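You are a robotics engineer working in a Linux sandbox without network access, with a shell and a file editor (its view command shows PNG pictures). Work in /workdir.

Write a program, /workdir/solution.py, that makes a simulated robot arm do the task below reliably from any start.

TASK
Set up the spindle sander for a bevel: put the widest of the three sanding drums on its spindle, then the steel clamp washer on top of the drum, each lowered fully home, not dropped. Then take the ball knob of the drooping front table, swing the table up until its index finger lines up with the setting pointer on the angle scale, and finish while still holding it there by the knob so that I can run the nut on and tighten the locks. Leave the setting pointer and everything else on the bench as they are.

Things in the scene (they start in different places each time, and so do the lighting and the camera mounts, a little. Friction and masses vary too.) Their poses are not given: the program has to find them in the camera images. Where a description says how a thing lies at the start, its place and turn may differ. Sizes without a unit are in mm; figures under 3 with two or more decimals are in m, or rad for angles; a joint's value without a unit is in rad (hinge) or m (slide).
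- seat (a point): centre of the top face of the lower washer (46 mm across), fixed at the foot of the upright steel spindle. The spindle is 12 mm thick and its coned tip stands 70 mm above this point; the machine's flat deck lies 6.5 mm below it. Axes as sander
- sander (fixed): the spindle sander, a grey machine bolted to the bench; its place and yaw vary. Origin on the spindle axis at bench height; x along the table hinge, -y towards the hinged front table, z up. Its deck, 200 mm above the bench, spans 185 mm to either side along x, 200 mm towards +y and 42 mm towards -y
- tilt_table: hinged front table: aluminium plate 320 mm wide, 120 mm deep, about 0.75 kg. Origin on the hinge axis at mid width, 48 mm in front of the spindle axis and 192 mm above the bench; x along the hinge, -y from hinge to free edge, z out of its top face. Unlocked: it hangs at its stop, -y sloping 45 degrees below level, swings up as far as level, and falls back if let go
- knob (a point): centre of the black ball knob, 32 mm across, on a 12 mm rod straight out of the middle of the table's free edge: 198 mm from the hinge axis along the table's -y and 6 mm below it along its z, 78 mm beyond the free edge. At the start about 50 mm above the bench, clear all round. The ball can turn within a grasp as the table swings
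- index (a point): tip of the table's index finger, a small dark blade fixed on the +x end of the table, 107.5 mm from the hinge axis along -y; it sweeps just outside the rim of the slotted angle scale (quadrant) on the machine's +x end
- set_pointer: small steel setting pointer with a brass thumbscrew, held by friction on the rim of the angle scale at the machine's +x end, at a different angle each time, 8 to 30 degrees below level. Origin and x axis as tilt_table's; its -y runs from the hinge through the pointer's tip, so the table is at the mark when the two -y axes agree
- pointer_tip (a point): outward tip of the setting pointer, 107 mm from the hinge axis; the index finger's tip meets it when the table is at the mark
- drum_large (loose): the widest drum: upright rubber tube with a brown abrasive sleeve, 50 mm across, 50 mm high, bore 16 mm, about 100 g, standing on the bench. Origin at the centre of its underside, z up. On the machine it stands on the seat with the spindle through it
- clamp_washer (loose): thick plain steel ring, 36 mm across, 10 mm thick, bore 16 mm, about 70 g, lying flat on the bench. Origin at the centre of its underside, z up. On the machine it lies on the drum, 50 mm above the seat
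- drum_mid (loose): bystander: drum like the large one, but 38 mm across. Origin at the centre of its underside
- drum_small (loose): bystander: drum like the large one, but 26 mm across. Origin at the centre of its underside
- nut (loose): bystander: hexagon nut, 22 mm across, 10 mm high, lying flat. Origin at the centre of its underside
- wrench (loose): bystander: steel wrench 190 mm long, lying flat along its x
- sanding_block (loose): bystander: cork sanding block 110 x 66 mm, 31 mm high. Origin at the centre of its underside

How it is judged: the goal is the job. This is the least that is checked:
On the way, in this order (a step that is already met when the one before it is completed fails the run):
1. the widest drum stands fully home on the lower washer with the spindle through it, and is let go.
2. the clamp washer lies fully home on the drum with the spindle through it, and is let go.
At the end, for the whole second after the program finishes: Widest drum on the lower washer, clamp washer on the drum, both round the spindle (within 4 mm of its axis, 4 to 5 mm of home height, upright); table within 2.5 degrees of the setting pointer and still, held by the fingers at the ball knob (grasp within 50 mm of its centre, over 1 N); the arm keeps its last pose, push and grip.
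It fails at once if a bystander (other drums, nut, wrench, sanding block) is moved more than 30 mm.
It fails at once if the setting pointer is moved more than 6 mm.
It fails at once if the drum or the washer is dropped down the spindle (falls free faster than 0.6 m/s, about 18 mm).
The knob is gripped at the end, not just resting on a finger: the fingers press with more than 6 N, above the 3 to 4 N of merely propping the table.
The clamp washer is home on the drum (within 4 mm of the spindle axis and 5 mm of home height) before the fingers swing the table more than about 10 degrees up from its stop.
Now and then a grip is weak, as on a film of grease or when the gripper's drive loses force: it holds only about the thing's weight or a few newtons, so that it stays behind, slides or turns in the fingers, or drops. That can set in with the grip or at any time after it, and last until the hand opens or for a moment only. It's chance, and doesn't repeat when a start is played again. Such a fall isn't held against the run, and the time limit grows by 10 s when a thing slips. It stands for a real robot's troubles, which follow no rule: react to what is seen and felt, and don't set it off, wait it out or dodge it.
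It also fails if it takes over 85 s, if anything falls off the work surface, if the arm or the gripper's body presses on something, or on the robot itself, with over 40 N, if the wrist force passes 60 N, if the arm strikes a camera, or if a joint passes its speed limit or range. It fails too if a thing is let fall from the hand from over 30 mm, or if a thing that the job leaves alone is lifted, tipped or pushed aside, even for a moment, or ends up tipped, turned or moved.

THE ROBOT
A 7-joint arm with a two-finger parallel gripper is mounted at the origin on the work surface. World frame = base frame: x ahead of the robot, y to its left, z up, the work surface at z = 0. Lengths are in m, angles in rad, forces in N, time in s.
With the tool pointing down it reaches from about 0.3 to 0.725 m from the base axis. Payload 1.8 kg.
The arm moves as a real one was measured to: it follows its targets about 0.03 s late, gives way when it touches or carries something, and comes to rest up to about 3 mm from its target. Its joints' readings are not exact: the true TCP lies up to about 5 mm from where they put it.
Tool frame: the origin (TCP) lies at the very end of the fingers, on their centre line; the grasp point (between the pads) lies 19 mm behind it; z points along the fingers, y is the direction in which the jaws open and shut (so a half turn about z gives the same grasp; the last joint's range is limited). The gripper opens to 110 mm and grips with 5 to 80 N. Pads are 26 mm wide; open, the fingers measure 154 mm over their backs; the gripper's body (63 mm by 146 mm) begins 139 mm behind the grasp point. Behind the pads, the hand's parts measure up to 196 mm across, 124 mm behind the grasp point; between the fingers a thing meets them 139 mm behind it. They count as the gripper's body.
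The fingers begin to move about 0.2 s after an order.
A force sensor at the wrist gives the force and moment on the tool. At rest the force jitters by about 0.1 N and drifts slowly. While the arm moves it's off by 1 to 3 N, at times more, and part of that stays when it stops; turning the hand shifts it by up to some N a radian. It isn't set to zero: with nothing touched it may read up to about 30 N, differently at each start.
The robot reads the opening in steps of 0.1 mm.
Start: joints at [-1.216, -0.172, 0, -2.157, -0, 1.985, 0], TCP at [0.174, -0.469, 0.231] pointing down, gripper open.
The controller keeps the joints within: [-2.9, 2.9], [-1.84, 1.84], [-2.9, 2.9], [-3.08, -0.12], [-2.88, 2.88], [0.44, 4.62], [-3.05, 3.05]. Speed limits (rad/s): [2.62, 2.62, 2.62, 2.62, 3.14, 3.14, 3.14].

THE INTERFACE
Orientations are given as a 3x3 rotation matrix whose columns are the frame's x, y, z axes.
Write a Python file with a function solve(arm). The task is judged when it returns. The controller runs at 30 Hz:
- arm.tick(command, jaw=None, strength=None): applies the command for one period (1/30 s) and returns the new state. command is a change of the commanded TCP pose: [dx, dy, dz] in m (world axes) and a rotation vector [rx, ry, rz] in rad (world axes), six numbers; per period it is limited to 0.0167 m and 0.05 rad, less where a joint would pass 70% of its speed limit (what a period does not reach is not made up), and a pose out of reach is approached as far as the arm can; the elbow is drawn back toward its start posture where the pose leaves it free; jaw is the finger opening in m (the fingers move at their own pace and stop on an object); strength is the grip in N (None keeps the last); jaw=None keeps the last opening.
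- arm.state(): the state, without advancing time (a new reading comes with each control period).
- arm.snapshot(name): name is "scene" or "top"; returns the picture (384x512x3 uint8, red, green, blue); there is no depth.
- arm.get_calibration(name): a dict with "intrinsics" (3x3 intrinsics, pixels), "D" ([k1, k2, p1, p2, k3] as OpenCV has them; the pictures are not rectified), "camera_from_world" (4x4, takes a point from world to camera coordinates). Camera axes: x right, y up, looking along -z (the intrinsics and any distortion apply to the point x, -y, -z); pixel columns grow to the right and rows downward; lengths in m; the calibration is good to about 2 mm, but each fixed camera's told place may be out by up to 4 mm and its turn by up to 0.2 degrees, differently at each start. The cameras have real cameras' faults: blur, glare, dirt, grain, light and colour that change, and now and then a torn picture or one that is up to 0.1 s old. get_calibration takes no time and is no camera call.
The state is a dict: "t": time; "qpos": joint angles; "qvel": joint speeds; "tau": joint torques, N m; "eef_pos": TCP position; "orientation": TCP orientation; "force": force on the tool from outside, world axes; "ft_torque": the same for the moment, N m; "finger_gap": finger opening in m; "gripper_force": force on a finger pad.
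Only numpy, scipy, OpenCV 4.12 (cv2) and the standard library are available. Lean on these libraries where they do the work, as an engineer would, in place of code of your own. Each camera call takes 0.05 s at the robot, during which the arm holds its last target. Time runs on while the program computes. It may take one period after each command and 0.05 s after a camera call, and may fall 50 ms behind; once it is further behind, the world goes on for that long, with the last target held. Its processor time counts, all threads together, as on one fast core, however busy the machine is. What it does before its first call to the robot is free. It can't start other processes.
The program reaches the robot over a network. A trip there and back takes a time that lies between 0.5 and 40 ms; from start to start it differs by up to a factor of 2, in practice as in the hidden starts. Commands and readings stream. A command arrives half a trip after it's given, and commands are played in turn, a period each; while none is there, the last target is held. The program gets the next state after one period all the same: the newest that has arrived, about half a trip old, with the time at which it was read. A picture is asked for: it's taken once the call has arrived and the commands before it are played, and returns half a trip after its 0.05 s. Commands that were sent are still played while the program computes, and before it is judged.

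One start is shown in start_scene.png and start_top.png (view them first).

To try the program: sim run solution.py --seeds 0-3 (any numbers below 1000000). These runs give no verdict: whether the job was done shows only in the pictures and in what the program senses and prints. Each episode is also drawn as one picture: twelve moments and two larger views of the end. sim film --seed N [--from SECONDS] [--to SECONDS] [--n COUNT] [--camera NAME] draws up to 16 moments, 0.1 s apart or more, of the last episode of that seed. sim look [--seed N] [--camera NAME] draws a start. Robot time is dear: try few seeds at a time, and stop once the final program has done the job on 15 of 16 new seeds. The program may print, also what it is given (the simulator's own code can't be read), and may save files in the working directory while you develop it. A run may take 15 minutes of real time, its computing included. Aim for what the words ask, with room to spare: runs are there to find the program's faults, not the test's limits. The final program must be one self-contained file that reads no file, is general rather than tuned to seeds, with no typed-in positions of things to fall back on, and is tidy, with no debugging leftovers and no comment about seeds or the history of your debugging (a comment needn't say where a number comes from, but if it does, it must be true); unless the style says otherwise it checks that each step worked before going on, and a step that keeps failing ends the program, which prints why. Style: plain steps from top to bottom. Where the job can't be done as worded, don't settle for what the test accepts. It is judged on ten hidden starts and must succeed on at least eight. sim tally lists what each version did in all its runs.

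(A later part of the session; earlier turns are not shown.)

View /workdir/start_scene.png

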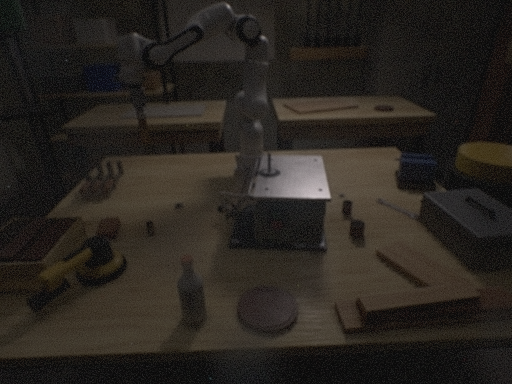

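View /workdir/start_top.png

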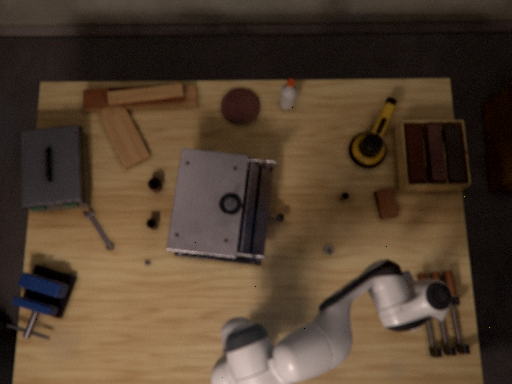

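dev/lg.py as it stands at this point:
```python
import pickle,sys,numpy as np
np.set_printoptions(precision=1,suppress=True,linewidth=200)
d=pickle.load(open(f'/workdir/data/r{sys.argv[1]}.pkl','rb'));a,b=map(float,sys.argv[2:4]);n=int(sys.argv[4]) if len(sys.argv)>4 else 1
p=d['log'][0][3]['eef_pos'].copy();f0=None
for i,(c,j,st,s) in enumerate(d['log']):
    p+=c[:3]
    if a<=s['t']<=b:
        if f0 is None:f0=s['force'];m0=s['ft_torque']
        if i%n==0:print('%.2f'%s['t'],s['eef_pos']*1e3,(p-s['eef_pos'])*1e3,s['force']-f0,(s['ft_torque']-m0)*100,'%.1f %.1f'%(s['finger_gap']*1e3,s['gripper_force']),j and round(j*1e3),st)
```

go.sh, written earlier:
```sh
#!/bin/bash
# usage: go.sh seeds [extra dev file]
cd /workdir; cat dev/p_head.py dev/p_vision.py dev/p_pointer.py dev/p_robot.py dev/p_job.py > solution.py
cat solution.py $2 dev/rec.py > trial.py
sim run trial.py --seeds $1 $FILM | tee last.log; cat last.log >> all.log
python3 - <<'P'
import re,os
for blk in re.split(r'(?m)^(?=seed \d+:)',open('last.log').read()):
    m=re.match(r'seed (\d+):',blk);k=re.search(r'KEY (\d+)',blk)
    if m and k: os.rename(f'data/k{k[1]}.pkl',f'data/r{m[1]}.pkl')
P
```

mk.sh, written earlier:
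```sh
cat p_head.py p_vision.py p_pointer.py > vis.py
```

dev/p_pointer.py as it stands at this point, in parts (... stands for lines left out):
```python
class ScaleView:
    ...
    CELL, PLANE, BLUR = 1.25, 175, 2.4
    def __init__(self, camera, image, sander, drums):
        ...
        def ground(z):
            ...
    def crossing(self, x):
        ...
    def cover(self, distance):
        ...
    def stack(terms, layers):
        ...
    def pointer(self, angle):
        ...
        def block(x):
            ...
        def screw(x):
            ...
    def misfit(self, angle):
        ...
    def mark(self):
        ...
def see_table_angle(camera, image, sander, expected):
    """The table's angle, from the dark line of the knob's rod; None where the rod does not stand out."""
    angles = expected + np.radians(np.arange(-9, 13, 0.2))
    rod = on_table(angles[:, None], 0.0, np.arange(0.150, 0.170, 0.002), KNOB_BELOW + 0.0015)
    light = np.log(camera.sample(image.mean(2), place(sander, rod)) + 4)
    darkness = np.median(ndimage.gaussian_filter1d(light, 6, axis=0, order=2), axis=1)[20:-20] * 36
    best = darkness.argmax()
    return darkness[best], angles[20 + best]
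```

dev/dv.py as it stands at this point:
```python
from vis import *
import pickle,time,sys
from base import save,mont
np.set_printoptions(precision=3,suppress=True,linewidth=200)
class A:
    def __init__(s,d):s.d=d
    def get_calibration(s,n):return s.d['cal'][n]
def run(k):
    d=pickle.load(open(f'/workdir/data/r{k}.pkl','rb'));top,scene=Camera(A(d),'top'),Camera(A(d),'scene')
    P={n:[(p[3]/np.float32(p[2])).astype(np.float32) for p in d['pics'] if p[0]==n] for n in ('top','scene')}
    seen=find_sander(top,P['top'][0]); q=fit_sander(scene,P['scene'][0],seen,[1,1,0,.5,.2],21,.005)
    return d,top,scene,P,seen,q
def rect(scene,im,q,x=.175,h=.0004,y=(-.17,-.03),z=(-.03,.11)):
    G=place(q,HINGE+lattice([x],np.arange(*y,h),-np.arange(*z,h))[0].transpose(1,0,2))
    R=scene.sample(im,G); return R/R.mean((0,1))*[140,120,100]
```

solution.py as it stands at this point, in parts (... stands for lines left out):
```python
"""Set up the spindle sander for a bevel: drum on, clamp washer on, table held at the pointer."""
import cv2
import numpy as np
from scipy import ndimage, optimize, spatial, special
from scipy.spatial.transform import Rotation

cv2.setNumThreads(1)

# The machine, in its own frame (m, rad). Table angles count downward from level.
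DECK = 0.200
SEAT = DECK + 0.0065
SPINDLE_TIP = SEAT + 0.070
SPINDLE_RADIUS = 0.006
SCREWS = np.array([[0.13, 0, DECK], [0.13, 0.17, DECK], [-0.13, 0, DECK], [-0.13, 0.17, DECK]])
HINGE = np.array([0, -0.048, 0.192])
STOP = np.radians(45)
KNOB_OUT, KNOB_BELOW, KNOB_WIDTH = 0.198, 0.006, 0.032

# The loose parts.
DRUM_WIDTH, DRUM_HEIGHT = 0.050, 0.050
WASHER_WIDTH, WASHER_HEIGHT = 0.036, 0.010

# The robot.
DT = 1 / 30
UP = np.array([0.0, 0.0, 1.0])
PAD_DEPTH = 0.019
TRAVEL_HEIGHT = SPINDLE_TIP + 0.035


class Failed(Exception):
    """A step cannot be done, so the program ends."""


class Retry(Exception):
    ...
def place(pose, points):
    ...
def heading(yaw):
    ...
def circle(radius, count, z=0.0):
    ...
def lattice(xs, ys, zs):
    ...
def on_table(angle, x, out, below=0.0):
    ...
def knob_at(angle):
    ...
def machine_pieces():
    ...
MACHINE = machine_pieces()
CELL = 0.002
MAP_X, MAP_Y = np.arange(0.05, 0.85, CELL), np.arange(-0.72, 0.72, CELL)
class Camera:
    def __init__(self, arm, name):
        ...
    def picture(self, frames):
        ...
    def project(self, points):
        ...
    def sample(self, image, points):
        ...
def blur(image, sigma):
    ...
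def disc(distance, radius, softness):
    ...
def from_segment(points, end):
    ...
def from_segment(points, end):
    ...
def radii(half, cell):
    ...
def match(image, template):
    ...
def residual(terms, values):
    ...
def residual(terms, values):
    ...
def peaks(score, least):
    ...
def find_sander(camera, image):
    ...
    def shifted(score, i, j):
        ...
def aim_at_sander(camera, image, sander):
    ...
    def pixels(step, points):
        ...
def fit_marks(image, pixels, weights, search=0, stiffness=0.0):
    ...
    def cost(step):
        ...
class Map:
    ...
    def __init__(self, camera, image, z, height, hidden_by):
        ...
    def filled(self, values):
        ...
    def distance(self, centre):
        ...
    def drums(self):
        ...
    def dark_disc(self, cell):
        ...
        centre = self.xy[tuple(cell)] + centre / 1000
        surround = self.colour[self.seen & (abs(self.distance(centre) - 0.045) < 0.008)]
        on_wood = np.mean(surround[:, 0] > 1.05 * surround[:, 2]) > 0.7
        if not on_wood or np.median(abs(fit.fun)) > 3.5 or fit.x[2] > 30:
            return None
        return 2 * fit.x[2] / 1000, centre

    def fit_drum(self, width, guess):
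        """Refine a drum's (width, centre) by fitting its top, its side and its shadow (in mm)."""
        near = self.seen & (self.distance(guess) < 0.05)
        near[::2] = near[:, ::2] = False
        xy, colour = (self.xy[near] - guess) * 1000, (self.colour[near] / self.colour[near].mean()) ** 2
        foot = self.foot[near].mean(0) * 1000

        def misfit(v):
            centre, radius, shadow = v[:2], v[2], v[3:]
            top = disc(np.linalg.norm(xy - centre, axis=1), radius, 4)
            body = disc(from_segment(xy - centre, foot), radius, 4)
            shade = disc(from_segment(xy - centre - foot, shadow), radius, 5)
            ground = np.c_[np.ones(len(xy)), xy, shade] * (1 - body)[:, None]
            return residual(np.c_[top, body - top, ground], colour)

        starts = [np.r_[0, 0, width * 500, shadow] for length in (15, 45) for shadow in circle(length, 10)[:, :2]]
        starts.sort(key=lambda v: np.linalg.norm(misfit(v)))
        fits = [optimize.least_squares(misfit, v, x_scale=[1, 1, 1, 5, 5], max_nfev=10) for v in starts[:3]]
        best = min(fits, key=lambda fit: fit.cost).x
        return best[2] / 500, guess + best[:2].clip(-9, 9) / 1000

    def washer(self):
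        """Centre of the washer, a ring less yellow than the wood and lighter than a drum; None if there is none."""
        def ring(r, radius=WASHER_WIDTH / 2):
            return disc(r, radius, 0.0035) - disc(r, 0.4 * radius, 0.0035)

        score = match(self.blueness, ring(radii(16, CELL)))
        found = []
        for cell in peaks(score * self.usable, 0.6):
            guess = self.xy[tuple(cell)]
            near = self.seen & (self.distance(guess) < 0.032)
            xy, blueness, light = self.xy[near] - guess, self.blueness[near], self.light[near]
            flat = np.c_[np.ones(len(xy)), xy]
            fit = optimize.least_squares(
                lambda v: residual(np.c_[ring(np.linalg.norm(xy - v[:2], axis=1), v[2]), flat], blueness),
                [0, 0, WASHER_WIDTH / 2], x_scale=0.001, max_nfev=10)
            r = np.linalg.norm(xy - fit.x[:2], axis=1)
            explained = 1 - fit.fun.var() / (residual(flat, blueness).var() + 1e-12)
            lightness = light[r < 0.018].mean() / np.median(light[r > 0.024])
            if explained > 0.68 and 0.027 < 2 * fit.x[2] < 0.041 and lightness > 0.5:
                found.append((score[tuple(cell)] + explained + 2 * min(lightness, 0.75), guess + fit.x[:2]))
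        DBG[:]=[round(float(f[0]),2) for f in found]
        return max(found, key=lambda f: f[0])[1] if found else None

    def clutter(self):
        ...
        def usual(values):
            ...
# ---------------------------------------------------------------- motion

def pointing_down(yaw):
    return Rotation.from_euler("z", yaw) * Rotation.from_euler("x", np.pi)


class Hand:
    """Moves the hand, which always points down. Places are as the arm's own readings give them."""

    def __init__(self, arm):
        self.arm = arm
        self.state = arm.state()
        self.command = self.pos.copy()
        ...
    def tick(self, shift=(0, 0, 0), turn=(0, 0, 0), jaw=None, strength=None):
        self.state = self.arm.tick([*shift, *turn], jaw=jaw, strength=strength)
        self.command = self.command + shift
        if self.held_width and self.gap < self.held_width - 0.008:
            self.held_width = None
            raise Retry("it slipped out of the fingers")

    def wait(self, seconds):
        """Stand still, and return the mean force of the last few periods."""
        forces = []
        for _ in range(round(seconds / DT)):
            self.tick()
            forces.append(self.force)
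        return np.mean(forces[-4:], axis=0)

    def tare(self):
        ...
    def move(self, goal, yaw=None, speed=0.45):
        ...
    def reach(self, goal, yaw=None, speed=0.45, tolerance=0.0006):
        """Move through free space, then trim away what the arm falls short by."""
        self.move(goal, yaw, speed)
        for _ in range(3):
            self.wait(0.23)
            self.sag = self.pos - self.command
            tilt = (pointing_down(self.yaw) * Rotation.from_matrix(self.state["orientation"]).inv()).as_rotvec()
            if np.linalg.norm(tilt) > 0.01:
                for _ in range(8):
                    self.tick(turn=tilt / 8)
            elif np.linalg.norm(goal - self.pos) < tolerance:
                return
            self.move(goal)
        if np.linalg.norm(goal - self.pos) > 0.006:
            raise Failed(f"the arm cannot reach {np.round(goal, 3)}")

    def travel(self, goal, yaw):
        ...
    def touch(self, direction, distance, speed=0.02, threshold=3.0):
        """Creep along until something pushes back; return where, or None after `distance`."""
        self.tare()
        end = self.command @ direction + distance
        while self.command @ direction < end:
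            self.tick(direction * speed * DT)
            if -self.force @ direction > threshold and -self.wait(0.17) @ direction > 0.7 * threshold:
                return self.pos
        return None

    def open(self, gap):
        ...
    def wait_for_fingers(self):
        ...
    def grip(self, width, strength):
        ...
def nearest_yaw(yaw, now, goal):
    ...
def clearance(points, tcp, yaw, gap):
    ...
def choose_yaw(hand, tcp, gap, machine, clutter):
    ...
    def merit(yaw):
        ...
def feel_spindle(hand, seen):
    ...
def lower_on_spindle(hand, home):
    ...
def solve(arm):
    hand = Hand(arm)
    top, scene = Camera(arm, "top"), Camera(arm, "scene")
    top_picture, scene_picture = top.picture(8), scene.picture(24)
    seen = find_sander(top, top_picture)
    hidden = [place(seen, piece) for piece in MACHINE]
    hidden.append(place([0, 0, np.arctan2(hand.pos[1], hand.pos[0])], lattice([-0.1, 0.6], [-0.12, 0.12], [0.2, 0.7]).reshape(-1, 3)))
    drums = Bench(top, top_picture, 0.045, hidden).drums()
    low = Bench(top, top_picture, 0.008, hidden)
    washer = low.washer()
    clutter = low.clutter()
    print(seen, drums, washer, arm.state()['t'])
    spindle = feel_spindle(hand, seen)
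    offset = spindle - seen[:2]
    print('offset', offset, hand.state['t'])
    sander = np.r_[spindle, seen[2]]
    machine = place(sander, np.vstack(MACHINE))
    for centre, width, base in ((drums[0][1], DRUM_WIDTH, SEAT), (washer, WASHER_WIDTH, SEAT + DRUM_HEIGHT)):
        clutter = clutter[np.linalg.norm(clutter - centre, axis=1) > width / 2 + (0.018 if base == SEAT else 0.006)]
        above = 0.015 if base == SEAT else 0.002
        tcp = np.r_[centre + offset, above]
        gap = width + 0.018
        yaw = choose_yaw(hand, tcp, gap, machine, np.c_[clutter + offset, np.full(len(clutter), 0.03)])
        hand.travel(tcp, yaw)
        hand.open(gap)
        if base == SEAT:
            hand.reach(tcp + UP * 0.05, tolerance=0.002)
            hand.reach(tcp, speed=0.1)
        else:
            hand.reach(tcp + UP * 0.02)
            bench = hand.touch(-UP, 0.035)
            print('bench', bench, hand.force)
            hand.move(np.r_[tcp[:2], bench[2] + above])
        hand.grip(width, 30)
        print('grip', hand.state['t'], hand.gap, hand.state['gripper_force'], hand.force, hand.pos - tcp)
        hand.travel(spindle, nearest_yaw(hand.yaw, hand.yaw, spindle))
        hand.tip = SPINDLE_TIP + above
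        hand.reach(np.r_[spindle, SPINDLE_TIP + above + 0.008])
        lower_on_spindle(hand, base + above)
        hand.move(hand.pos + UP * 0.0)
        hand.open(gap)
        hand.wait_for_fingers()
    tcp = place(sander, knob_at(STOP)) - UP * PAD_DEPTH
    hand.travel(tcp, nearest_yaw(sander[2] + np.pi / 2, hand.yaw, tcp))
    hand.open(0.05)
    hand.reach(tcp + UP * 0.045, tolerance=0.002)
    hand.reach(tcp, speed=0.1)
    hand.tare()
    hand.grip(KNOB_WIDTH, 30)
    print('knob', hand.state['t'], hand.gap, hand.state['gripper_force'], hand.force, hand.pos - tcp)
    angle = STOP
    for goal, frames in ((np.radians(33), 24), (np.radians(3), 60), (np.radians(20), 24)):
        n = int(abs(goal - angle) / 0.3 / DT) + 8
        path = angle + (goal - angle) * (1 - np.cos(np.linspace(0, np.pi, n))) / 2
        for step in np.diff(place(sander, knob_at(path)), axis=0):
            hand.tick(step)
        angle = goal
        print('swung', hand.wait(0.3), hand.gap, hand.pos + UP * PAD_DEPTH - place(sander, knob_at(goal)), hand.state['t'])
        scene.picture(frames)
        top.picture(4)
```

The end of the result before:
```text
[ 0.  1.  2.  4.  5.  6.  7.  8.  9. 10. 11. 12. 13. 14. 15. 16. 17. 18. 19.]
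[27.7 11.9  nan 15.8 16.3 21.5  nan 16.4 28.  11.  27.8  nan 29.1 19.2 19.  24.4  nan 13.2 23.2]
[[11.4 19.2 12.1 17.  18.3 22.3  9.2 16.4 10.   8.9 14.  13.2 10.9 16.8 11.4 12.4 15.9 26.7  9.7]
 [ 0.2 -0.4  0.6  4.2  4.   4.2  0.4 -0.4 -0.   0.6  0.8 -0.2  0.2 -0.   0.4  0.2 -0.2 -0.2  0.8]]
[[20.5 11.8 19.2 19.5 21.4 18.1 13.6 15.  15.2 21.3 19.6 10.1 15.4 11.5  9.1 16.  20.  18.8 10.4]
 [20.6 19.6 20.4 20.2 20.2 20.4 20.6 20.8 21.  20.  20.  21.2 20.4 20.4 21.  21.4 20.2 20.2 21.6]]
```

```bash
cd /workdir/dev; python3 - <<'E'
s=open('p_vision.py').read()
s=s.replace("        DBG[:]=[round(float(f[0]),2) for f in found]\n","").replace("\nDBG=[]\n","\n\n")
s=s.replace('''    def fit_drum(self, width, guess):
        """Refine a drum's (width, centre) by fitting its top, its side and its shadow (in mm)."""''','''    def drum_centre(self, guess):
        """Refine the widest drum's centre by fitting its top, its side and its shadow (in mm)."""''')
s=s.replace("foot = self.foot[near].mean(0) * 1000","foot, radius = self.foot[near].mean(0) * 1000, DRUM.width * 500 - 0.7")
s=s.replace("centre, radius, shadow = v[:2], v[2], v[3:]","centre, shadow = v[:2], v[2:]").replace("np.r_[0, 0, width * 500, shadow]","np.r_[0, 0, shadow]").replace("[1, 1, 1, 5, 5]","[1, 1, 5, 5]")
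s=s.replace('''        best = min(fits, key=lambda fit: fit.cost).x
        return best[2] / 500, guess + best[:2].clip(-9, 9) / 1000''','''        return guess + min(fits, key=lambda fit: fit.cost).x[:2].clip(-9, 9) / 1000''')
s=s.replace("WASHER_WIDTH","WASHER.width")
open('p_vision.py','w').write(s)
s=open('p_pointer.py').read().replace("DRUM_HEIGHT","DRUM.height");open('p_pointer.py','w').write(s)
s=open('p_pointer.py').read().replace("    return darkness[best], angles[20 + best]","    return angles[20 + best] if darkness[best] > 0.05 else None");open('p_pointer.py','w').write(s)
s=open('p_head.py').read()
a=s.index("# The loose parts.");b=s.index("# The robot.")
s=s[:a]+'''# The parts to fit: `home` is the height of the underside when fitted, `grip` that of the fingertips above it.
Part = namedtuple("Part", "name width height home grip")
DRUM = Part("drum", 0.050, 0.050, SEAT, 0.015)
WASHER = Part("washer", 0.036, 0.010, SEAT + DRUM.height, 0.002)
OTHER_DRUM_WIDTHS = (0.026, 0.038)

'''+s[b:]
s=s.replace("import cv2\n","from collections import namedtuple\n\nimport cv2\n").replace("spatial, ","")
s=s.replace("TRAVEL_HEIGHT = SPINDLE_TIP + 0.035","TRAVEL_HEIGHT = SPINDLE_TIP + 0.055\nGRIP_FORCE = 30\nTRIES = 4")
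open('p_head.py','w').write(s)
E
cat > p_robot.py <<'E'
# ---------------------------------------------------------------- motion

def ease(seconds):
    """Progress from 0 to 1, period by period, with a smooth start and stop."""
    return (1 - np.cos(np.linspace(0, np.pi, int(seconds / DT) + 2))) / 2


class Hand:
    """Moves the hand, which always points down. Places are as the arm's own readings give them."""

    def __init__(self, arm):
        self.arm = arm
        self.state = arm.state()
        self.command = self.pos
        self.sag = np.zeros(3)
        self.yaw = np.arctan2(self.state["orientation"][1][0], self.state["orientation"][0][0])
        self.start = self.pos, self.yaw
        self.zero = np.array(self.state["force"])
        self.held_gap = None

    @property
    def pos(self):
        return np.array(self.state["eef_pos"])

    @property
    def gap(self):
        return self.state["finger_gap"]

    @property
    def force(self):
        return self.state["force"] - self.zero

    def tick(self, shift=(0, 0, 0), turn=(0, 0, 0), jaw=None, strength=None):
        self.state = self.arm.tick([*shift, *turn], jaw=jaw, strength=strength)
        self.command = self.command + shift
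        if self.held_gap and self.gap < self.held_gap - 0.008:
            self.held_gap = None
            raise Retry("it slipped out of the fingers")

    def wait(self, seconds):
        """Stand still, and return the mean force of the last few periods."""
        forces = []
        for _ in range(round(seconds / DT)):
            self.tick()
            forces.append(self.force)
        return np.mean(forces[-4:], axis=0)

    def tare(self):
        self.zero = self.zero + self.wait(0.17)

    def move(self, goal, yaw=None, speed=0.45, most_force=25):
        """Move smoothly along a straight line; back away from anything that is in the way."""
        shift = goal - self.sag - self.command
        turn = 0.0 if yaw is None else yaw - self.yaw
        length = np.linalg.norm(shift)
        seconds = max(np.pi / 2 * length / speed, np.pi / 2 * abs(turn) / 1.4, np.sqrt(length / 0.3), 0.15)
        before = self.force
        for part in np.diff(ease(seconds)):
            self.tick(shift * part, UP * turn * part)
            self.yaw += turn * part
            if (before - self.force) @ shift > most_force * length > 0:
                self.move(self.pos - 0.01 * shift / length, most_force=np.inf)
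                raise Retry("the hand ran into something")

    def reach(self, goal, yaw=None, tolerance=0.0008):
        """Move through free space, then trim away what the arm falls short by."""
        self.move(goal, yaw)
        for _ in range(3):
            self.wait(0.23)
            self.sag = self.pos - self.command
            down = Rotation.from_euler("xz", [np.pi, self.yaw])
            tilt = (down * Rotation.from_matrix(self.state["orientation"]).inv()).as_rotvec()
            if np.linalg.norm(tilt) > 0.012:
                for part in np.diff(ease(0.3)):
                    self.tick(turn=tilt * part)
            elif np.linalg.norm(goal - self.pos) < tolerance:
                return
            self.move(goal)
        if np.linalg.norm(goal - self.pos) > 0.008:
            raise Failed(f"the arm cannot reach {np.round(goal, 3)}")

    def travel(self, goal, yaw, jaw=None):
        """Rise clear of the machine, then cross to above the goal."""
        self.move(np.r_[(self.command + self.sag)[:2], TRAVEL_HEIGHT])
        self.tick(jaw=jaw)
        self.move(np.r_[goal[:2], TRAVEL_HEIGHT], yaw)

    def touch(self, direction, distance, speed=0.02):
        """Creep along until something pushes back; return where, or None after `distance`."""
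        self.tare()
        end = self.command @ direction + distance
        while self.command @ direction < end:
            self.tick(direction * speed * DT)
            if -self.force @ direction > 3 and -self.wait(0.17) @ direction > 2:
                return self.pos
        return None

    def press_down(self, lowest, force, slow_zones=()):
        """Sink with a bounded push, giving way sideways. True if stopped by something above `lowest`."""
        heights = []
        while self.pos[2] > lowest and len(heights) < 8 / DT:
            felt = self.force
            sideways = felt[:2] * max(0.0, 1 - 1.2 / (np.linalg.norm(felt[:2]) + 1e-9))
            speed = 0.02 if any(abs(self.pos[2] - z) < 0.011 for z in slow_zones) else 0.045
            sink = speed * DT if felt[2] < 2 else min((force - felt[2]) * 0.0001, 0.02 * DT)
            self.tick(np.r_[np.clip(sideways * 0.0001, -0.0005, 0.0005), -sink])
            heights.append(self.pos[2])
            if len(heights) > 8 and heights[-9] - heights[-1] < 0.0003 and felt[2] > 0.75 * force:
                return True
        return False

    def wait_for_fingers(self):
        self.wait(0.27)
        for _ in range(40):
            before = self.gap
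            self.wait(0.07)
            if abs(self.gap - before) < 0.0004:
                break

    def open(self, gap):
        self.held_gap = None
        self.tick(jaw=gap)
        self.wait_for_fingers()

    def feel_width(self, width):
        """Close gently to a little under `width`. True if the fingers then press on something that wide."""
        for jaw in np.linspace(self.gap, width - 0.006, int(abs(self.gap - width + 0.006) / 0.07 / DT) + 2):
            self.tick(jaw=jaw, strength=10)
        self.wait_for_fingers()
        return -0.0045 < self.gap - width < 0.003

    def grip(self, width):
        if not self.feel_width(width):
            raise Retry(f"the fingers found nothing {width * 1000:.0f} mm wide")
        self.tick(jaw=0.0, strength=GRIP_FORCE)
        self.wait(0.33)
        self.held_gap = self.gap


E
cat > p_job.py <<'E'
# ---------------------------------------------------------------- grasp planning

def nearest_yaw(yaw, now, goal):
    """Of the yaws that give the same grasp, the nearest to `now` that the last joint allows at `goal`."""
    same = yaw + np.pi * np.arange(-3, 4)
    same = same[abs(same - np.arctan2(goal[1], goal[0])) < 2.4]
    return same[np.argmin(abs(same - now))]


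def clearance(points, tcp, yaw, gap):
    """How far the hand stays from the points while it comes straight down to `tcp`."""
    p = points - tcp
    along, across, height = abs(p @ heading(yaw)), abs(p @ heading(yaw + np.pi / 2)), p[:, 2]
    fingers = np.maximum(along - 0.014, across - (gap / 2 + 0.022 + 0.15 * height.clip(0)))
    body = np.maximum(along - 0.032, across - max(0.073, gap / 2 + 0.043))
    return np.where(height > 0.11, body, fingers)[height > -0.001].min(initial=1.0)


def roomiest_yaw(hand, tcp, gap, machine, clutter, choices):
    """The yaw that leaves most room to the machine, and then to the things lying about."""
    machine, clutter = (p[np.linalg.norm((p - tcp)[:, :2], axis=1) < 0.14] for p in (machine, clutter))

    def merit(yaw):
        return (10 * min(clearance(machine, tcp, yaw, gap), 0.018) + min(clearance(clutter, tcp, yaw, gap), 0.025)
                - 0.002 * abs(yaw - hand.yaw))

    yaw = max((nearest_yaw(choice, hand.yaw, tcp) for choice in choices), key=merit)
    if clearance(machine, tcp, yaw, gap) < 0:
        raise Failed("the hand has no room beside the machine")
    return yaw


# ---------------------------------------------------------------- the job

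class Job:
    def __init__(self, arm):
        self.hand = Hand(arm)
        self.top, self.scene = Camera(arm, "top"), Camera(arm, "scene")

    def survey(self):
        """Find the sander and the loose things, with the arm still out of the way."""
        picture = self.top.picture(8)
        self.scene_picture = self.scene.picture(20)
        self.sander_seen = find_sander(self.top, picture)
        self.map_bench(picture)
        self.first_drums = self.tall.drums()
        self.taken_from = []

    def map_bench(self, picture):
        arm = lattice([-0.1, 0.6], [-0.12, 0.12], [0.2, 0.7]).reshape(-1, 3)
        hidden_by = [place(self.sander_seen, piece) for piece in MACHINE]
        hidden_by.append(place([0, 0, np.arctan2(self.hand.pos[1], self.hand.pos[0])], arm))
        self.tall = Map(self.top, picture, 0.0, DRUM.height, hidden_by)
        self.low = Map(self.top, picture, 0.0, WASHER.height, hidden_by)

    def look_again(self):
        self.hand.travel(*self.hand.start)
        self.hand.wait(0.1)
        self.map_bench(self.top.picture(8))

    def feel_spindle(self):
        """Touch the spindle from two sides, which ties the top camera's places to the arm's."""
        hand = self.hand
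        spot = np.r_[self.sander_seen[:2], SPINDLE_TIP - 0.03]
        hand.travel(spot, hand.yaw, jaw=0.056)
        hand.move(spot, speed=0.2, most_force=10)
        for count, turn in enumerate((0, np.pi / 2, -np.pi / 2)):
            hand.move(spot, hand.yaw + turn)
            hand.wait(0.1)
            side = heading(hand.yaw + np.pi / 2)
            touched = hand.touch(side, 0.045, speed=0.03)
            if touched is None:
                raise Retry("the fingers did not meet the spindle")
            bend = -hand.force @ side / FINGER_STIFFNESS
            error = (touched - spot) @ side - (hand.gap / 2 - SPINDLE_RADIUS + bend)
            spot = spot + side * error
            hand.move(spot)
            if count > 0 and abs(error) < 0.009:
                break
        self.sander = np.r_[spot[:2], self.sander_seen[2]]
        self.offset = spot[:2] - self.sander_seen[:2]
        self.machine = place(self.sander, np.vstack(MACHINE))

    def locate(self, part):
        """Where the part stands, as the top camera sees it."""
        if part is WASHER:
            centre = self.low.washer()
        else:
            drums = self.tall.drums()
            centre = self.tall.drum_centre(drums[0][1]) if drums and drums[0][0] > 0.040 else None
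        if centre is None:
            raise Retry("it is not to be seen on the bench")
        return centre

    def clutter(self):
        """Points of the things on the bench, but for the parts that are taken, as the arm has them."""
        xy = self.low.clutter()
        for part, centre in self.taken_from:
            xy = xy[np.linalg.norm(xy - centre, axis=1) > part.width / 2 + 0.005 + 0.25 * part.height]
        return np.c_[xy + self.offset, np.full(len(xy), 0.035)]

    def pick(self, part):
        hand = self.hand
        centre = self.locate(part)
        self.taken_from.append((part, centre))
        tcp, gap = np.r_[centre + self.offset, part.grip], part.width + 0.018
        yaw = roomiest_yaw(hand, tcp, gap, self.machine, self.clutter(), np.radians(np.arange(0, 180, 4)))
        print('pick', part.name, tcp, yaw, clearance(self.machine, tcp, yaw, gap), clearance(self.clutter(), tcp, yaw, gap), hand.state['t'])#DBG
        hand.travel(tcp, yaw, jaw=gap)
        hand.reach(np.r_[tcp[:2], 0.065], tolerance=0.0015)
        hand.move(np.r_[tcp[:2], 0.015], speed=0.12, most_force=7)
        if part is WASHER:
            bench = hand.touch(-UP, 0.025)
            if bench is None or abs(bench[2]) > 0.007:
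                raise Retry("the fingertips did not come down on the bench beside it")
            hand.move(np.r_[tcp[:2], bench[2] + part.grip])
        hand.grip(part.width)
        self.picked_at = hand.pos, hand.yaw

    def put_back(self, part):
        hand = self.hand
        hand.travel(*self.picked_at)
        hand.reach(self.picked_at[0] + UP * 0.045, tolerance=0.002)
        hand.touch(-UP, 0.05, speed=0.03)
        hand.open(part.width + 0.018)

    def thread(self, part):
        """Lower the held part over the spindle until it is felt to rest on what is below it."""
        hand = self.hand
        home, tip = part.home + part.grip, SPINDLE_TIP + part.grip
        hand.travel(self.sander, nearest_yaw(hand.yaw, hand.yaw, self.sander))
        hand.reach(np.r_[self.sander[:2], min(tip + part.height, TRAVEL_HEIGHT)])
        # The fingers centre the part across the jaws, so a miss can only be along them.
        for shift in (0, 0.005, -0.005, 0.010, -0.010):
            if shift:
                above = hand.pos + UP * 0.006
                hand.move(above)
                hand.reach(np.r_[self.sander[:2], above[2]] + heading(hand.yaw) * shift)
            hand.tare()
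            stopped = hand.press_down(home - 0.010, force=7, slow_zones=(tip, home))
            print('press', stopped, ((hand.pos - [*self.sander[:2], home])*1e3).round(1), hand.force.round(1), hand.state['t'])#DBG
            if not stopped:
                raise Retry("it was not felt to come home")
            if hand.pos[2] < tip - 0.008:
                break
        else:
            self.put_back(part)
            raise Retry("it would not go over the spindle")
        if hand.pos[2] > home + 0.004:
            # It has slid or turned in the fingers; a light grip lets it straighten and go home.
            hand.tick(strength=5)
            hand.wait(0.3)
            hand.press_down(home, force=16)
        hand.move(hand.pos)

    def is_fitted(self, part):
        """Pinch the spindle where the part belongs, and let go again."""
        hand, gap = self.hand, part.width + 0.016
        hand.open(gap)
        spot = np.r_[self.sander[:2], part.home + part.grip + 0.002]
        if np.linalg.norm(hand.pos - spot) > 0.005:
            hand.move(spot, speed=0.1, most_force=7)
        fitted = hand.feel_width(part.width)
        hand.open(gap)
        return fitted

    def fit(self, part):
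        """Take a part from the bench and put it home on the spindle."""
        self.pick(part)
        try:
            self.thread(part)
        except Retry:
            over_spindle = np.linalg.norm(self.hand.pos[:2] - self.sander[:2]) < 0.015
            if not (over_spindle and self.is_fitted(part)):
                raise
        else:
            if not self.is_fitted(part):
                raise Retry("it is not home on the spindle")

    def swing(self, angle):
        """Carry the held knob along its arc to a table angle."""
        angles = self.angle + (angle - self.angle) * ease(max(abs(angle - self.angle) / 0.35, 0.3))
        for step in np.diff(place(self.sander, knob_at(angles)), axis=0):
            self.hand.tick(step)
        self.angle = angle

    def feel_level(self):
        """Raise the table lightly against its upper stop; return the hand's place with the table level."""
        hand = self.hand
        self.swing(np.radians(1.5))
        before = hand.command
        level = hand.touch(UP, 0.018, speed=0.015)
        if level is None:
            hand.move(before + hand.sag)
            self.let_table_down()
            raise Retry("the knob has slid down in the fingers")
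        self.angle = np.radians(1.5) - (hand.command - before)[2] / KNOB_OUT
        return level

    def let_table_down(self):
        self.swing(np.radians(40))
        self.hand.press_down(self.knob_tcp[2] - 0.002, force=8)
        self.hand.open(KNOB_WIDTH + 0.018)

    def bring_to(self, mark, level):
        """Swing to the mark, reckoning the table's angle from the hand's height below `level`."""
        self.swing(mark)
        for _ in range(3):
            self.hand.wait(0.25)
            short = (self.hand.pos[2] - level[2] - (knob_at(mark) - knob_at(0.0))[2]) / (KNOB_OUT * np.cos(mark))
            if abs(short) < np.radians(0.15):
                break
            self.swing(self.angle + short)

    def read_pointer(self):
        """The setting pointer's angle. It is in plain view only while the table is level."""
        picture = self.scene.picture(50)
        aim_at_sander(self.scene, self.scene_picture, self.sander)
        drums = [(min(OTHER_DRUM_WIDTHS, key=lambda known: abs(known - width)), centre + self.offset)
                 for width, centre in self.first_drums
                 if all(np.linalg.norm(centre - taken) > 0.02 for _, taken in self.taken_from)]
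        mark, doubt = ScaleView(self.scene, picture, self.sander, drums).mark()
        print('mark', np.degrees([mark, doubt]).round(2), self.hand.state['t'])#DBG
        return mark

    def hold_table_at_mark(self):
        hand = self.hand
        tcp = self.knob_tcp = place(self.sander, knob_at(STOP)) - UP * (PAD_DEPTH + 0.002)
        yaw = nearest_yaw(self.sander[2] + np.pi / 2, hand.yaw, tcp)
        print('knob', clearance(self.clutter(), tcp, yaw, 0.046), hand.state['t'])#DBG
        if np.linalg.norm((hand.pos - tcp)[:2]) > 0.08 or abs(yaw - hand.yaw) > 0.01:
            hand.travel(tcp, yaw, jaw=KNOB_WIDTH + 0.014)
        else:
            hand.open(KNOB_WIDTH + 0.014)
        hand.reach(tcp + UP * 0.05, tolerance=0.0015)
        hand.move(tcp, speed=0.12, most_force=7)
        hand.grip(KNOB_WIDTH)
        self.angle = STOP
        level = self.feel_level()
        print('level', ((level - place(self.sander, knob_at(0.0)) + UP * (PAD_DEPTH + 0.002))*1e3).round(1))#DBG
        if self.mark is None:
            self.mark = self.read_pointer()
        for _ in range(TRIES):
            self.bring_to(self.mark, level)
            seen = see_table_angle(self.scene, self.scene.picture(10), self.sander, self.mark)
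            hand.wait(0.1)
            print('seen', seen and np.degrees(seen).round(2), hand.state['gripper_force'], hand.force.round(1))#DBG
            if hand.state["gripper_force"] < GRIP_FORCE / 2:
                break
            if seen is not None and abs(seen - self.mark) < np.radians(1.7):
                return
            # The knob may have slid in the fingers: the upper stop tells.
            before, level = level, self.feel_level()
            if abs(level[2] - before[2]) < 0.0015:
                self.bring_to(self.mark, level)
                return
        self.let_table_down()
        raise Retry("the grip on the knob is weak")


def attempt(what, step, recover):
    """Do a step; after a mishap, recover and try it again a few times."""
    for count in range(TRIES):
        try:
            if count:
                recover()
            return step()
        except Retry as mishap:
            print(f"{what}: {mishap}")
    raise Failed(f"{what} kept failing")


def solve(arm):
    job = Job(arm)
    job.mark = None
    try:
        job.survey()
        attempt("finding the spindle", job.feel_spindle, job.look_again)
        print('offset', job.offset)#DBG
        attempt("fitting the drum", lambda: job.fit(DRUM), job.look_again)
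        attempt("fitting the washer", lambda: job.fit(WASHER), job.look_again)
        attempt("raising the table", job.hold_table_at_mark, lambda: job.hand.wait(0.5))
        print(f"Done: the table is held at the pointer, {np.degrees(job.mark):.1f} degrees below level.")
    except Failed as reason:
        print(f"Stopped: {reason}.")
E
sed -i 's/^GRIP_FORCE = 30/GRIP_FORCE = 30\nFINGER_STIFFNESS = 4400/' p_head.py
sed -i 's#cd /workdir; cat dev/p_head.py dev/p_vision.py dev/p_pointer.py dev/p_robot.py dev/p_job.py > solution.py#cd /workdir; cat dev/p_head.py dev/p_vision.py dev/p_pointer.py dev/p_robot.py dev/p_job.py > dev/full.py; grep -v "\#DBG" dev/full.py > solution.py#; s#^cat solution.py#cat dev/full.py#' go.sh; cat go.sh | head -5
./go.sh 3,7,12,17 | grep -v -e KEY -e printed
```

```text
#!/bin/bash
# usage: go.sh seeds [extra dev file]
cd /workdir; cat dev/p_head.py dev/p_vision.py dev/p_pointer.py dev/p_robot.py dev/p_job.py > dev/full.py; grep -v "#DBG" dev/full.py > solution.py
cat dev/full.py $2 dev/rec.py > trial.py
sim run trial.py --seeds $1 $FILM | tee last.log; cat last.log >> all.log
seed 3: ran (54.71 s, 0.89 s of it while the program computed)
  peaks (forces smoothed over 0.04 s; joint_speed as a share of its limit): {'wrist_N': 7.69, 'joint_speed': 0.62}
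    offset [4.23557878e-05 1.13543355e-04]
    pick drum [ 0.41164614 -0.28736545  0.015     ] 1.1868238913561442 0.009217273490444327 0.01133403762143078 10.3083
    press True [-0.9 -0.7 -0.7] [-1.8  0.3  6.1] 21.95
    pick washer [0.48282838 0.47221843 0.002     ] 1.2566370614359172 0.2522421836692087 0.025463799862767075 23.8167
    press True [-0.1 -0.  -0.6] [-1.4  0.2  5.6] 38.275
    knob 0.10078210858172912 40.1417
    level [-1.6 -0.1  0.5]
    mark [14.2   1.84] 48.3417
    seen 15.0 30.054300577612594 [ 0.1 -0.1  2.3]
    Done: the table is held at the pointer, 14.2 degrees below level.
seed 7: ran (52.95 s, 0.64 s of it while the program computed)
  peaks (forces smoothed over 0.04 s; joint_speed as a share of its limit): {'wrist_N': 8.04, 'joint_speed': 0.43}
    offset [-6.07831805e-05 -2.23784993e-03]
    pick drum [0.40064944 0.32240005 0.015     ] 1.0471975511965976 0.018770094627916074 0.056698725807316115 10.35
    press True [-1.5  0.7  1.9] [-1.7  0.1  5.9] 22.7583
    pick washer [0.52830827 0.27637791 0.002     ] 1.4660765716752369 0.020135710180417626 0.11322929064175033 24.625
    press True [-1.3 -0.1 -1.2] [-1.3 -0.1  5.8] 36.1583
    knob 0.005532311627123221 38.025
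    level [-1.7  1.  -0.7]
    mark [27.13  0.37] 45.425
    seen 26.93 30.047363843768835 [-0.2  0.4  3.6]
    Done: the table is held at the pointer, 27.1 degrees below level.
seed 12: ran (59.03 s, 0.8 s of it while the program computed)
  peaks (forces smoothed over 0.04 s; joint_speed as a share of its limit): {'wrist_N': 8.25, 'joint_speed': 0.62}
    offset [ 0.00297665 -0.0062384 ]
    pick drum [0.3946262  0.46646196 0.015     ] 0.767944870877505 0.04751688886879098 0.025061361151962946 11.05
    press True [-0.7  0.7 68.7] [-1.2 -0.2  6.3] 22.0667
    press True [ 2.7  3.6 69.1] [-0.8  0.   5.9] 23.9
    press True [-3.8 -3.9 -0.4] [-1.9 -0.5  6.1] 27.8
    pick washer [0.53731444 0.46171154 0.002     ] 2.1642082724729685 0.05660118985363821 0.027532655593680115 29.8333
    press True [ 0.1 -0.6  0. ] [-1.3 -0.3  5.8] 43.0667
    knob 0.006735696948827455 44.9333
    level [-0.9  0.4 -0.1]
    mark [12.98  0.35] 52.7667
    seen 13.98 30.057707433588803 [0.1 0.8 1.5]
    Done: the table is held at the pointer, 13.0 degrees below level.
seed 17: ran (58.85 s, 0.93 s of it while the program computed)
  peaks (forces smoothed over 0.04 s; joint_speed as a share of its limit): {'wrist_N': 7.9, 'joint_speed': 0.5}
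    offset [ 0.00677254 -0.00857872]
    pick drum [ 0.44718889 -0.39550501  0.015     ] -1.186823891356144 0.11824220354337316 0.04205734577335127 13.5333
    press True [-0.4 -0.8 -0.2] [-1.3 -0.3  5.7] 26.5833
    pick washer [0.62174586 0.2740362  0.002     ] -1.186823891356144 0.02279654079394946 0.08188561968869042 28.45
    press True [ 0.1 -0.1 -0.4] [-1.4  0.2  5.7] 41.1583
    knob 0.10050788950912154 43.025
    level [-2.  -0.4  0.1]
    mark [26.15  0.66] 51.225
    seen 25.75 30.05611446686089 [-0.2  0.2  1.8]
    Done: the table is held at the pointer, 26.1 degrees below level.
seed 3 drawn, picture: /workdir/pics/film_48_3.png
seed 7 drawn, picture: /workdir/pics/film_48_7.png
seed 12 drawn, picture: /workdir/pics/film_48_12.png
seed 17 drawn, picture: /workdir/pics/film_48_17.png
4 run
```

```bash
cd /workdir/dev; sh mk.sh; cat > ev.py <<'E'
from dv import *
import re,os
def info(k):
    d=pickle.load(open(f'/workdir/data/r{k}.pkl','rb'));top,sc=Camera(A(d),'top'),Camera(A(d),'scene')
    im=lambda p:(p[3]/np.float32(p[2])).astype(np.float32)
    S=[p for p in d['pics'] if p[0]=='scene'];lv=[p for p in S if p[2]>=40][-1]
    seen=find_sander(top,im(d['pics'][0]))
    blk=[b for b in re.split(r'(?m)^(?=seed \d+:)',open('/workdir/all.log').read()) if b.startswith(f'seed {k}:') and 'offset' in b][-1]
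    q=seen+[*map(float,re.search(r'offset \[(.*?)\]',blk)[1].split()),0]
    aim_at_sander(sc,im(S[0]),q)
    m=re.findall(r'mark \[ *([\d.]+) +([\d.]+)',blk)
    return dict(d=d,top=top,sc=sc,q=q,seen=seen,start=im(S[0]),level=im(lv),end=im(S[-1]),toppic=im(d['pics'][0]),tl=lv[1]['t'],mark=[float(x) for x in m[-1]] if m else [0,0])
def view(k,e,keys=('level','end')):
    o=[];h=.0004
    for key in keys:
        R=rect(e['sc'],e[key],e['q'],h=h,y=(-.14,-.055),z=(-.015,.09));th=np.radians(e['mark'][0])
        if key=='level':
            c=unplace(e['q'],e['sc'].position)-[.175,-.14,.16];y=.0972*np.cos(th)+.0165*c[1]/c[0];z=.0972*np.sin(th)+.0165*c[2]/c[0]
            cv2.circle(R,(int((.14-y)/h),int((z+.015)/h)),int(.007/h),(0,255,0));cv2.putText(R,'%s %.1f %.1f'%(k,*e['mark']),(3,255),0,.6,(255,255,255),2)
        o.append(R)
    return o
if __name__=='__main__':
    save('A',mont(sum([view(k,info(k)) for k in sys.argv[1:]],[]),8))
E
python3 ev.py 3 7 12 17; cat > t23.py <<'E'
from ev import *
out=[]
for k in sys.argv[1:]:
    e=info(k);hid=[place(e['seen'], piece) for piece in MACHINE]+[place([0, 0, -1.216], lattice([-0.1, 0.6], [-0.12, 0.12], [0.2, 0.7]).reshape(-1, 3))]
    m=Map(e['top'],e['toppic'],0,.05,hid);dr=m.drums();c=m.drum_centre(dr[0][1]);print(k,dr[0],c)
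    h=np.arange(-.07,.07,.0004);R=e['top'].sample(e['toppic'],lattice(c[0]-h,c[1]-h,[.05])[:,:,0]);R*=130/R.mean()
    cv2.circle(R,(175,175),62,(0,255,0));out.append(R)
    lo=Map(e['top'],e['toppic'],0,.01,hid);I=lo.colour*130/lo.colour.mean()
    xy=lo.clutter();I[np.round((xy[:,0]-MAP_X[0])/CELL).astype(int),np.round((xy[:,1]-MAP_Y[0])/CELL).astype(int),2]=255
    out.append(I[::-1,::-1][20:370])
save('B',np.vstack([np.hstack(out[i:i+2]) for i in range(0,len(out),2)]))
E
python3 t23.py 3 7 12; python3 lg.py 7 13.5 17.5 4;  python3 lg.py 12 14.5 17.5 3
```

View /tmp/A.png

View /tmp/B.png

```text
3 (np.float64(0.0443735884281276), array([ 0.413, -0.284])) [ 0.412 -0.287]
7 (np.float64(0.04921201077712427), array([0.397, 0.321])) [0.401 0.325]
12 (np.float64(0.04778486802472446), array([0.393, 0.475])) [0.392 0.473]
13.56 [400.2 320.8  65.1] [ 0.1  2.5 -1.3] [ 0.  -0.3 -0.2] [-2.9  1.1 -0.1] 68.0 0.0 None None
13.69 [399.4 321.3  64. ] [ 0.9  2.1 -0.3] [-0.3  0.3 -0.2] [1.7 5.4 1.1] 68.0 0.0 None None
13.82 [399.8 321.1  64. ] [ 0.4  2.3 -0.4] [-0.2  0.2  0.1] [-2.   3.2  0.5] 68.0 0.0 None None
13.96 [400.3 321.5  64.4] [0.7 3.2 0.1] [-0.4  0.  -0.3] [-3.5  4.6 -0.1] 68.0 0.0 None None
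14.09 [401.3 322.8  65.5] [-0.2  1.9 -0.9] [-0.   0.4  0.2] [3.5 2.3 0.7] 68.0 0.0 None None
14.22 [401.4 322.4  65.1] [-0.3  2.4 -0.5] [-0.5  0.2  0. ] [-1.4  4.5  0.8] 68.0 0.0 None None
14.36 [400.8 322.   63.7] [ 0.2  2.7 -3.9] [-0.2 -0.3  0.8] [-2.6  5.1  0.9] 68.0 0.0 None None
14.49 [400.  322.5  53.7] [ 0.8  2.3 -6.4] [-0.9 -0.2  0.9] [0.9 2.1 1.2] 68.0 0.0 None None
14.62 [399.1 322.8  35.4] [ 1.5  1.9 -3.5] [-0.2  0.5 -1.3] [-2.   5.   1.1] 68.0 0.0 None None
14.76 [399.3 323.   20.6] [ 1.1  1.8 -1.3] [ 0.   0.5 -0.4] [-0.4  3.   0.6] 68.0 0.0 None None
14.89 [399.5 323.3  14. ] [0.9 1.5 0.5] [-0.1  0.3 -0.4] [ 0.2  3.  -0.6] 68.0 0.0 None None
15.03 [400.  323.4  14.3] [0.3 1.3 0.2] [-0.3  0.2  0.2] [-2.4  3.5  0.7] 68.0 0.0 61 10
15.16 [400.3 323.4  14.6] [ 0.1  1.4 -0.1] [-0.1  0.3  0.1] [-1.2  4.  -0.2] 66.8 0.0 53 10
15.29 [400.4 323.2  14.6] [-0.1  1.6 -0.1] [-0.   0.1  0. ] [-0.6  3.9 -0.3] 59.2 0.0 44 10
15.43 [400.6 323.1  14.6] [-0.2  1.7 -0.1] [0.2 0.1 0.1] [ -8.4 -13.6   0.7] 50.5 0.6 None None
15.56 [400.6 323.   14.6] [-0.2  1.8 -0. ] [-0.2  0.7  0.6] [15.9  2.2 -0.4] 48.7 10.0 None None
15.69 [400.6 323.   14.6] [-0.2  1.8 -0. ] [-0.1  0.5  0.5] [10.7  1.1 -0.3] 48.6 9.1 None None
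15.82 [400.6 323.   14.6] [-0.2  1.8 -0. ] [-0.2  0.4  0.5] [9.7 0.1 0.6] 48.6 9.0 None None
15.96 [400.6 322.9  14.5] [-0.2  1.8 -0. ] [-0.2  0.5  0.7] [8.9 2.  1.2] 48.6 9.0 None None
16.09 [401.  323.1  15.5] [-0.6  1.6  5. ] [-0.4 -0.2 -2.1] [-1.8  6.2  1. ] 48.6 9.0 None None
16.23 [402.  323.5  32.3] [-1.7  1.3 14.2] [-0.8 -0.3 -6. ] [-0.9  5.   0. ] 46.7 30.0 None None
16.36 [403.1 324.2  76.7] [-2.7  0.6 12.7] [-0.5  0.8 -4.9] [ 5.5 -1.4 -0.1] 46.7 30.0 None None
16.49 [402.3 323.6 132.2] [-1.9  1.1 11.5] [ 1.4 -0.1  0.5] [ 1.1  4.7 -0.4] 46.7 30.0 None None
16.62 [402.  323.3 189.9] [-1.7  1.4 12. ] [ 0.9  1.6 -1.7] [ 1.8  2.4 -1. ] 46.7 30.0 None None
16.76 [401.8 323.2 246.8] [-1.4  1.6  9.3] [ 1.1  0.5 -1.8] [1.  2.9 0.4] 46.7 30.0 None None
16.89 [401.2 322.8 293.6] [-0.8  1.9  5.5] [-0.1 -1.2  0.5] [-0.6  5.2 -0.7] 46.7 30.0 None None
17.02 [400.7 322.5 323.6] [-0.3  2.3  1.4] [0.4 0.  0.8] [-0.4  4.5  0.5] 46.7 30.0 None None
17.16 [400.2 322.2 334.1] [ 0.2  2.5 -3.1] [-0.3 -0.1  1.3] [-2.9  6.6 -0.9] 46.7 30.0 None None
17.29 [400.9 318.9 329.9] [ 3.  -4.2  1.1] [-0.9  1.9 -0.8] [28.2 23.8  0.7] 46.7 30.0 None None
17.43 [411.  296.1 329.6] [  3.2 -10.2   1.4] [-1.2  2.4 -0.9] [38.3 11.   1.7] 46.7 30.0 None None
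14.57 [393.3 465.4  63.7] [ 0.5  2.2 -0.1] [ 0.2 -0.2  0.3] [-0.8  2.1 -0.8] 68.0 0.0 None None
14.67 [393.6 465.4  63.6] [ 0.1  2.2 -0.1] [ 0.4 -0.   0. ] [ 0.5 -2.5 -0.2] 68.0 0.0 None None
14.77 [394.  465.2  63.5] [0.1 2.8 0.5] [ 0.2 -0.5 -0.1] [-4.  -1.4 -0.7] 68.0 0.0 None None
14.87 [394.8 466.4  64.6] [-0.2  2.4  0.4] [-0.1 -0.3  0.6] [-1.4 -2.5 -1.4] 68.0 0.0 None None
14.97 [395.3 467.6  65.5] [-0.7  1.2 -0.5] [ 0.2 -0.4  0.5] [ 3.3 -3.8 -0.1] 68.0 0.0 None None
15.07 [395.1 467.2  65.3] [-0.5  1.5 -0.3] [ 0.2 -0.6  0.2] [-2.3 -0.4 -0. ] 68.0 0.0 None None
15.17 [395.2 467.   65. ] [-0.6  1.7 -1.3] [ 0.1 -0.2  0.5] [ 0.4 -4.6 -1. ] 68.0 0.0 None None
15.27 [394.6 466.3  62.7] [-0.1  2.4 -5. ] [ 0.3 -0.6  1.6] [-2.  -1.9 -0.7] 68.0 0.0 None None
15.37 [394.  465.9  53.9] [ 0.4  2.6 -6.2] [ 0.4 -0.5  1. ] [-1.1 -2.5  0.2] 68.0 0.0 None None
15.47 [393.7 465.9  40.1] [ 0.6  2.4 -4.1] [0.4 0.5 0.3] [-0.7 -1.4 -0.7] 68.0 0.0 None None
15.57 [393.5 465.9  26.9] [ 0.6  2.3 -1.8] [ 0.2 -0.4 -1.3] [-1.  -2.   0.8] 68.0 0.0 None None
15.67 [393.6 466.1  18.1] [ 0.4  2.  -0.6] [-0.1 -0.8  0.6] [-1.  -1.9 -0.6] 68.0 0.0 None None
15.77 [393.8 466.1  14.1] [0.2 1.9 0.7] [-0.  -0.1 -1. ] [-0.2 -3.3  0.8] 68.0 0.0 None None
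15.87 [394.2 466.2  14.3] [-0.2  1.9  0.5] [ 0.1 -0.3  0.3] [ 0.7 -4.7 -0.5] 68.0 0.0 64 10
15.97 [394.4 466.4  14.9] [-0.4  1.7 -0.1] [ 0.2 -0.2  0.6] [ 0.6 -3.8 -0.8] 68.0 0.0 57 10
16.07 [394.4 466.4  14.8] [-0.4  1.7 -0. ] [ 0.2 -0.4  0.4] [-0.6 -4.1 -0.6] 65.2 0.0 51 10
16.17 [394.4 466.3  14.8] [-0.4  1.7  0. ] [ 0.2 -0.1  0.4] [-0.3 -3.9 -0.2] 59.2 0.0 44 10
16.27 [394.1 466.5  14.7] [-0.1  1.5  0.1] [-0.3  0.1  0.6] [15.6 13.3 -0.2] 52.6 0.4 None None
16.37 [393.9 466.7  14.7] [0.2 1.3 0.1] [-0.   0.1  0.6] [11.3  8.6 -0.3] 48.7 10.0 None None
16.47 [393.8 466.7  14.7] [0.2 1.4 0.1] [-0.1  0.1  0.6] [17.1 10.4 -0.7] 48.7 10.0 None None
16.57 [393.9 466.7  14.7] [0.2 1.4 0.1] [-0.   0.3  0.7] [20.5  8.2 -0.3] 47.9 30.0 None None
16.67 [393.8 466.7  14.7] [0.2 1.4 0.1] [0.  0.3 0.6] [20.6  7.4 -0.7] 47.9 30.0 None None
16.77 [393.9 466.7  14.7] [0.2 1.4 0.1] [0.1 0.4 0.6] [20.8  7.3 -0.5] 47.9 30.0 None None
16.87 [393.9 466.7  14.7] [0.2 1.4 0.1] [0.1 0.2 0.7] [20.6  6.4 -1. ] 47.9 30.0 None None
16.97 [394.4 466.7  15.6] [-0.4  1.3  5.3] [-0.1 -0.3 -2.1] [-3.3  0.1 -0.8] 47.9 30.0 None None
17.07 [395.6 467.2  25.3] [-1.5  0.9 13.1] [-0.1 -1.5 -4.1] [-0.8 -2.5 -0.8] 47.9 30.0 None None
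17.17 [396.2 467.8  52.1] [-2.2  0.3 14.4] [ 0.6  0.3 -4.4] [-0.1 -4.3 -1. ] 47.9 30.0 None None
17.27 [396.1 468.   90.9] [-2.1  0.1 11.6] [ 1.1 -0.3 -2.6] [ 3.5 -4.8 -0.5] 47.9 30.0 None None
17.37 [395.5 467.4 132.9] [-1.4  0.7 11.1] [ 0.7  0.4 -1.9] [ 0.5 -0.7 -0.4] 47.9 30.0 None None
17.47 [395.4 467.  175.8] [-1.3  1.1 11.9] [-0.9 -0.2 -1.1] [-0.4 -2.4 -1.1] 47.9 30.0 None None
```

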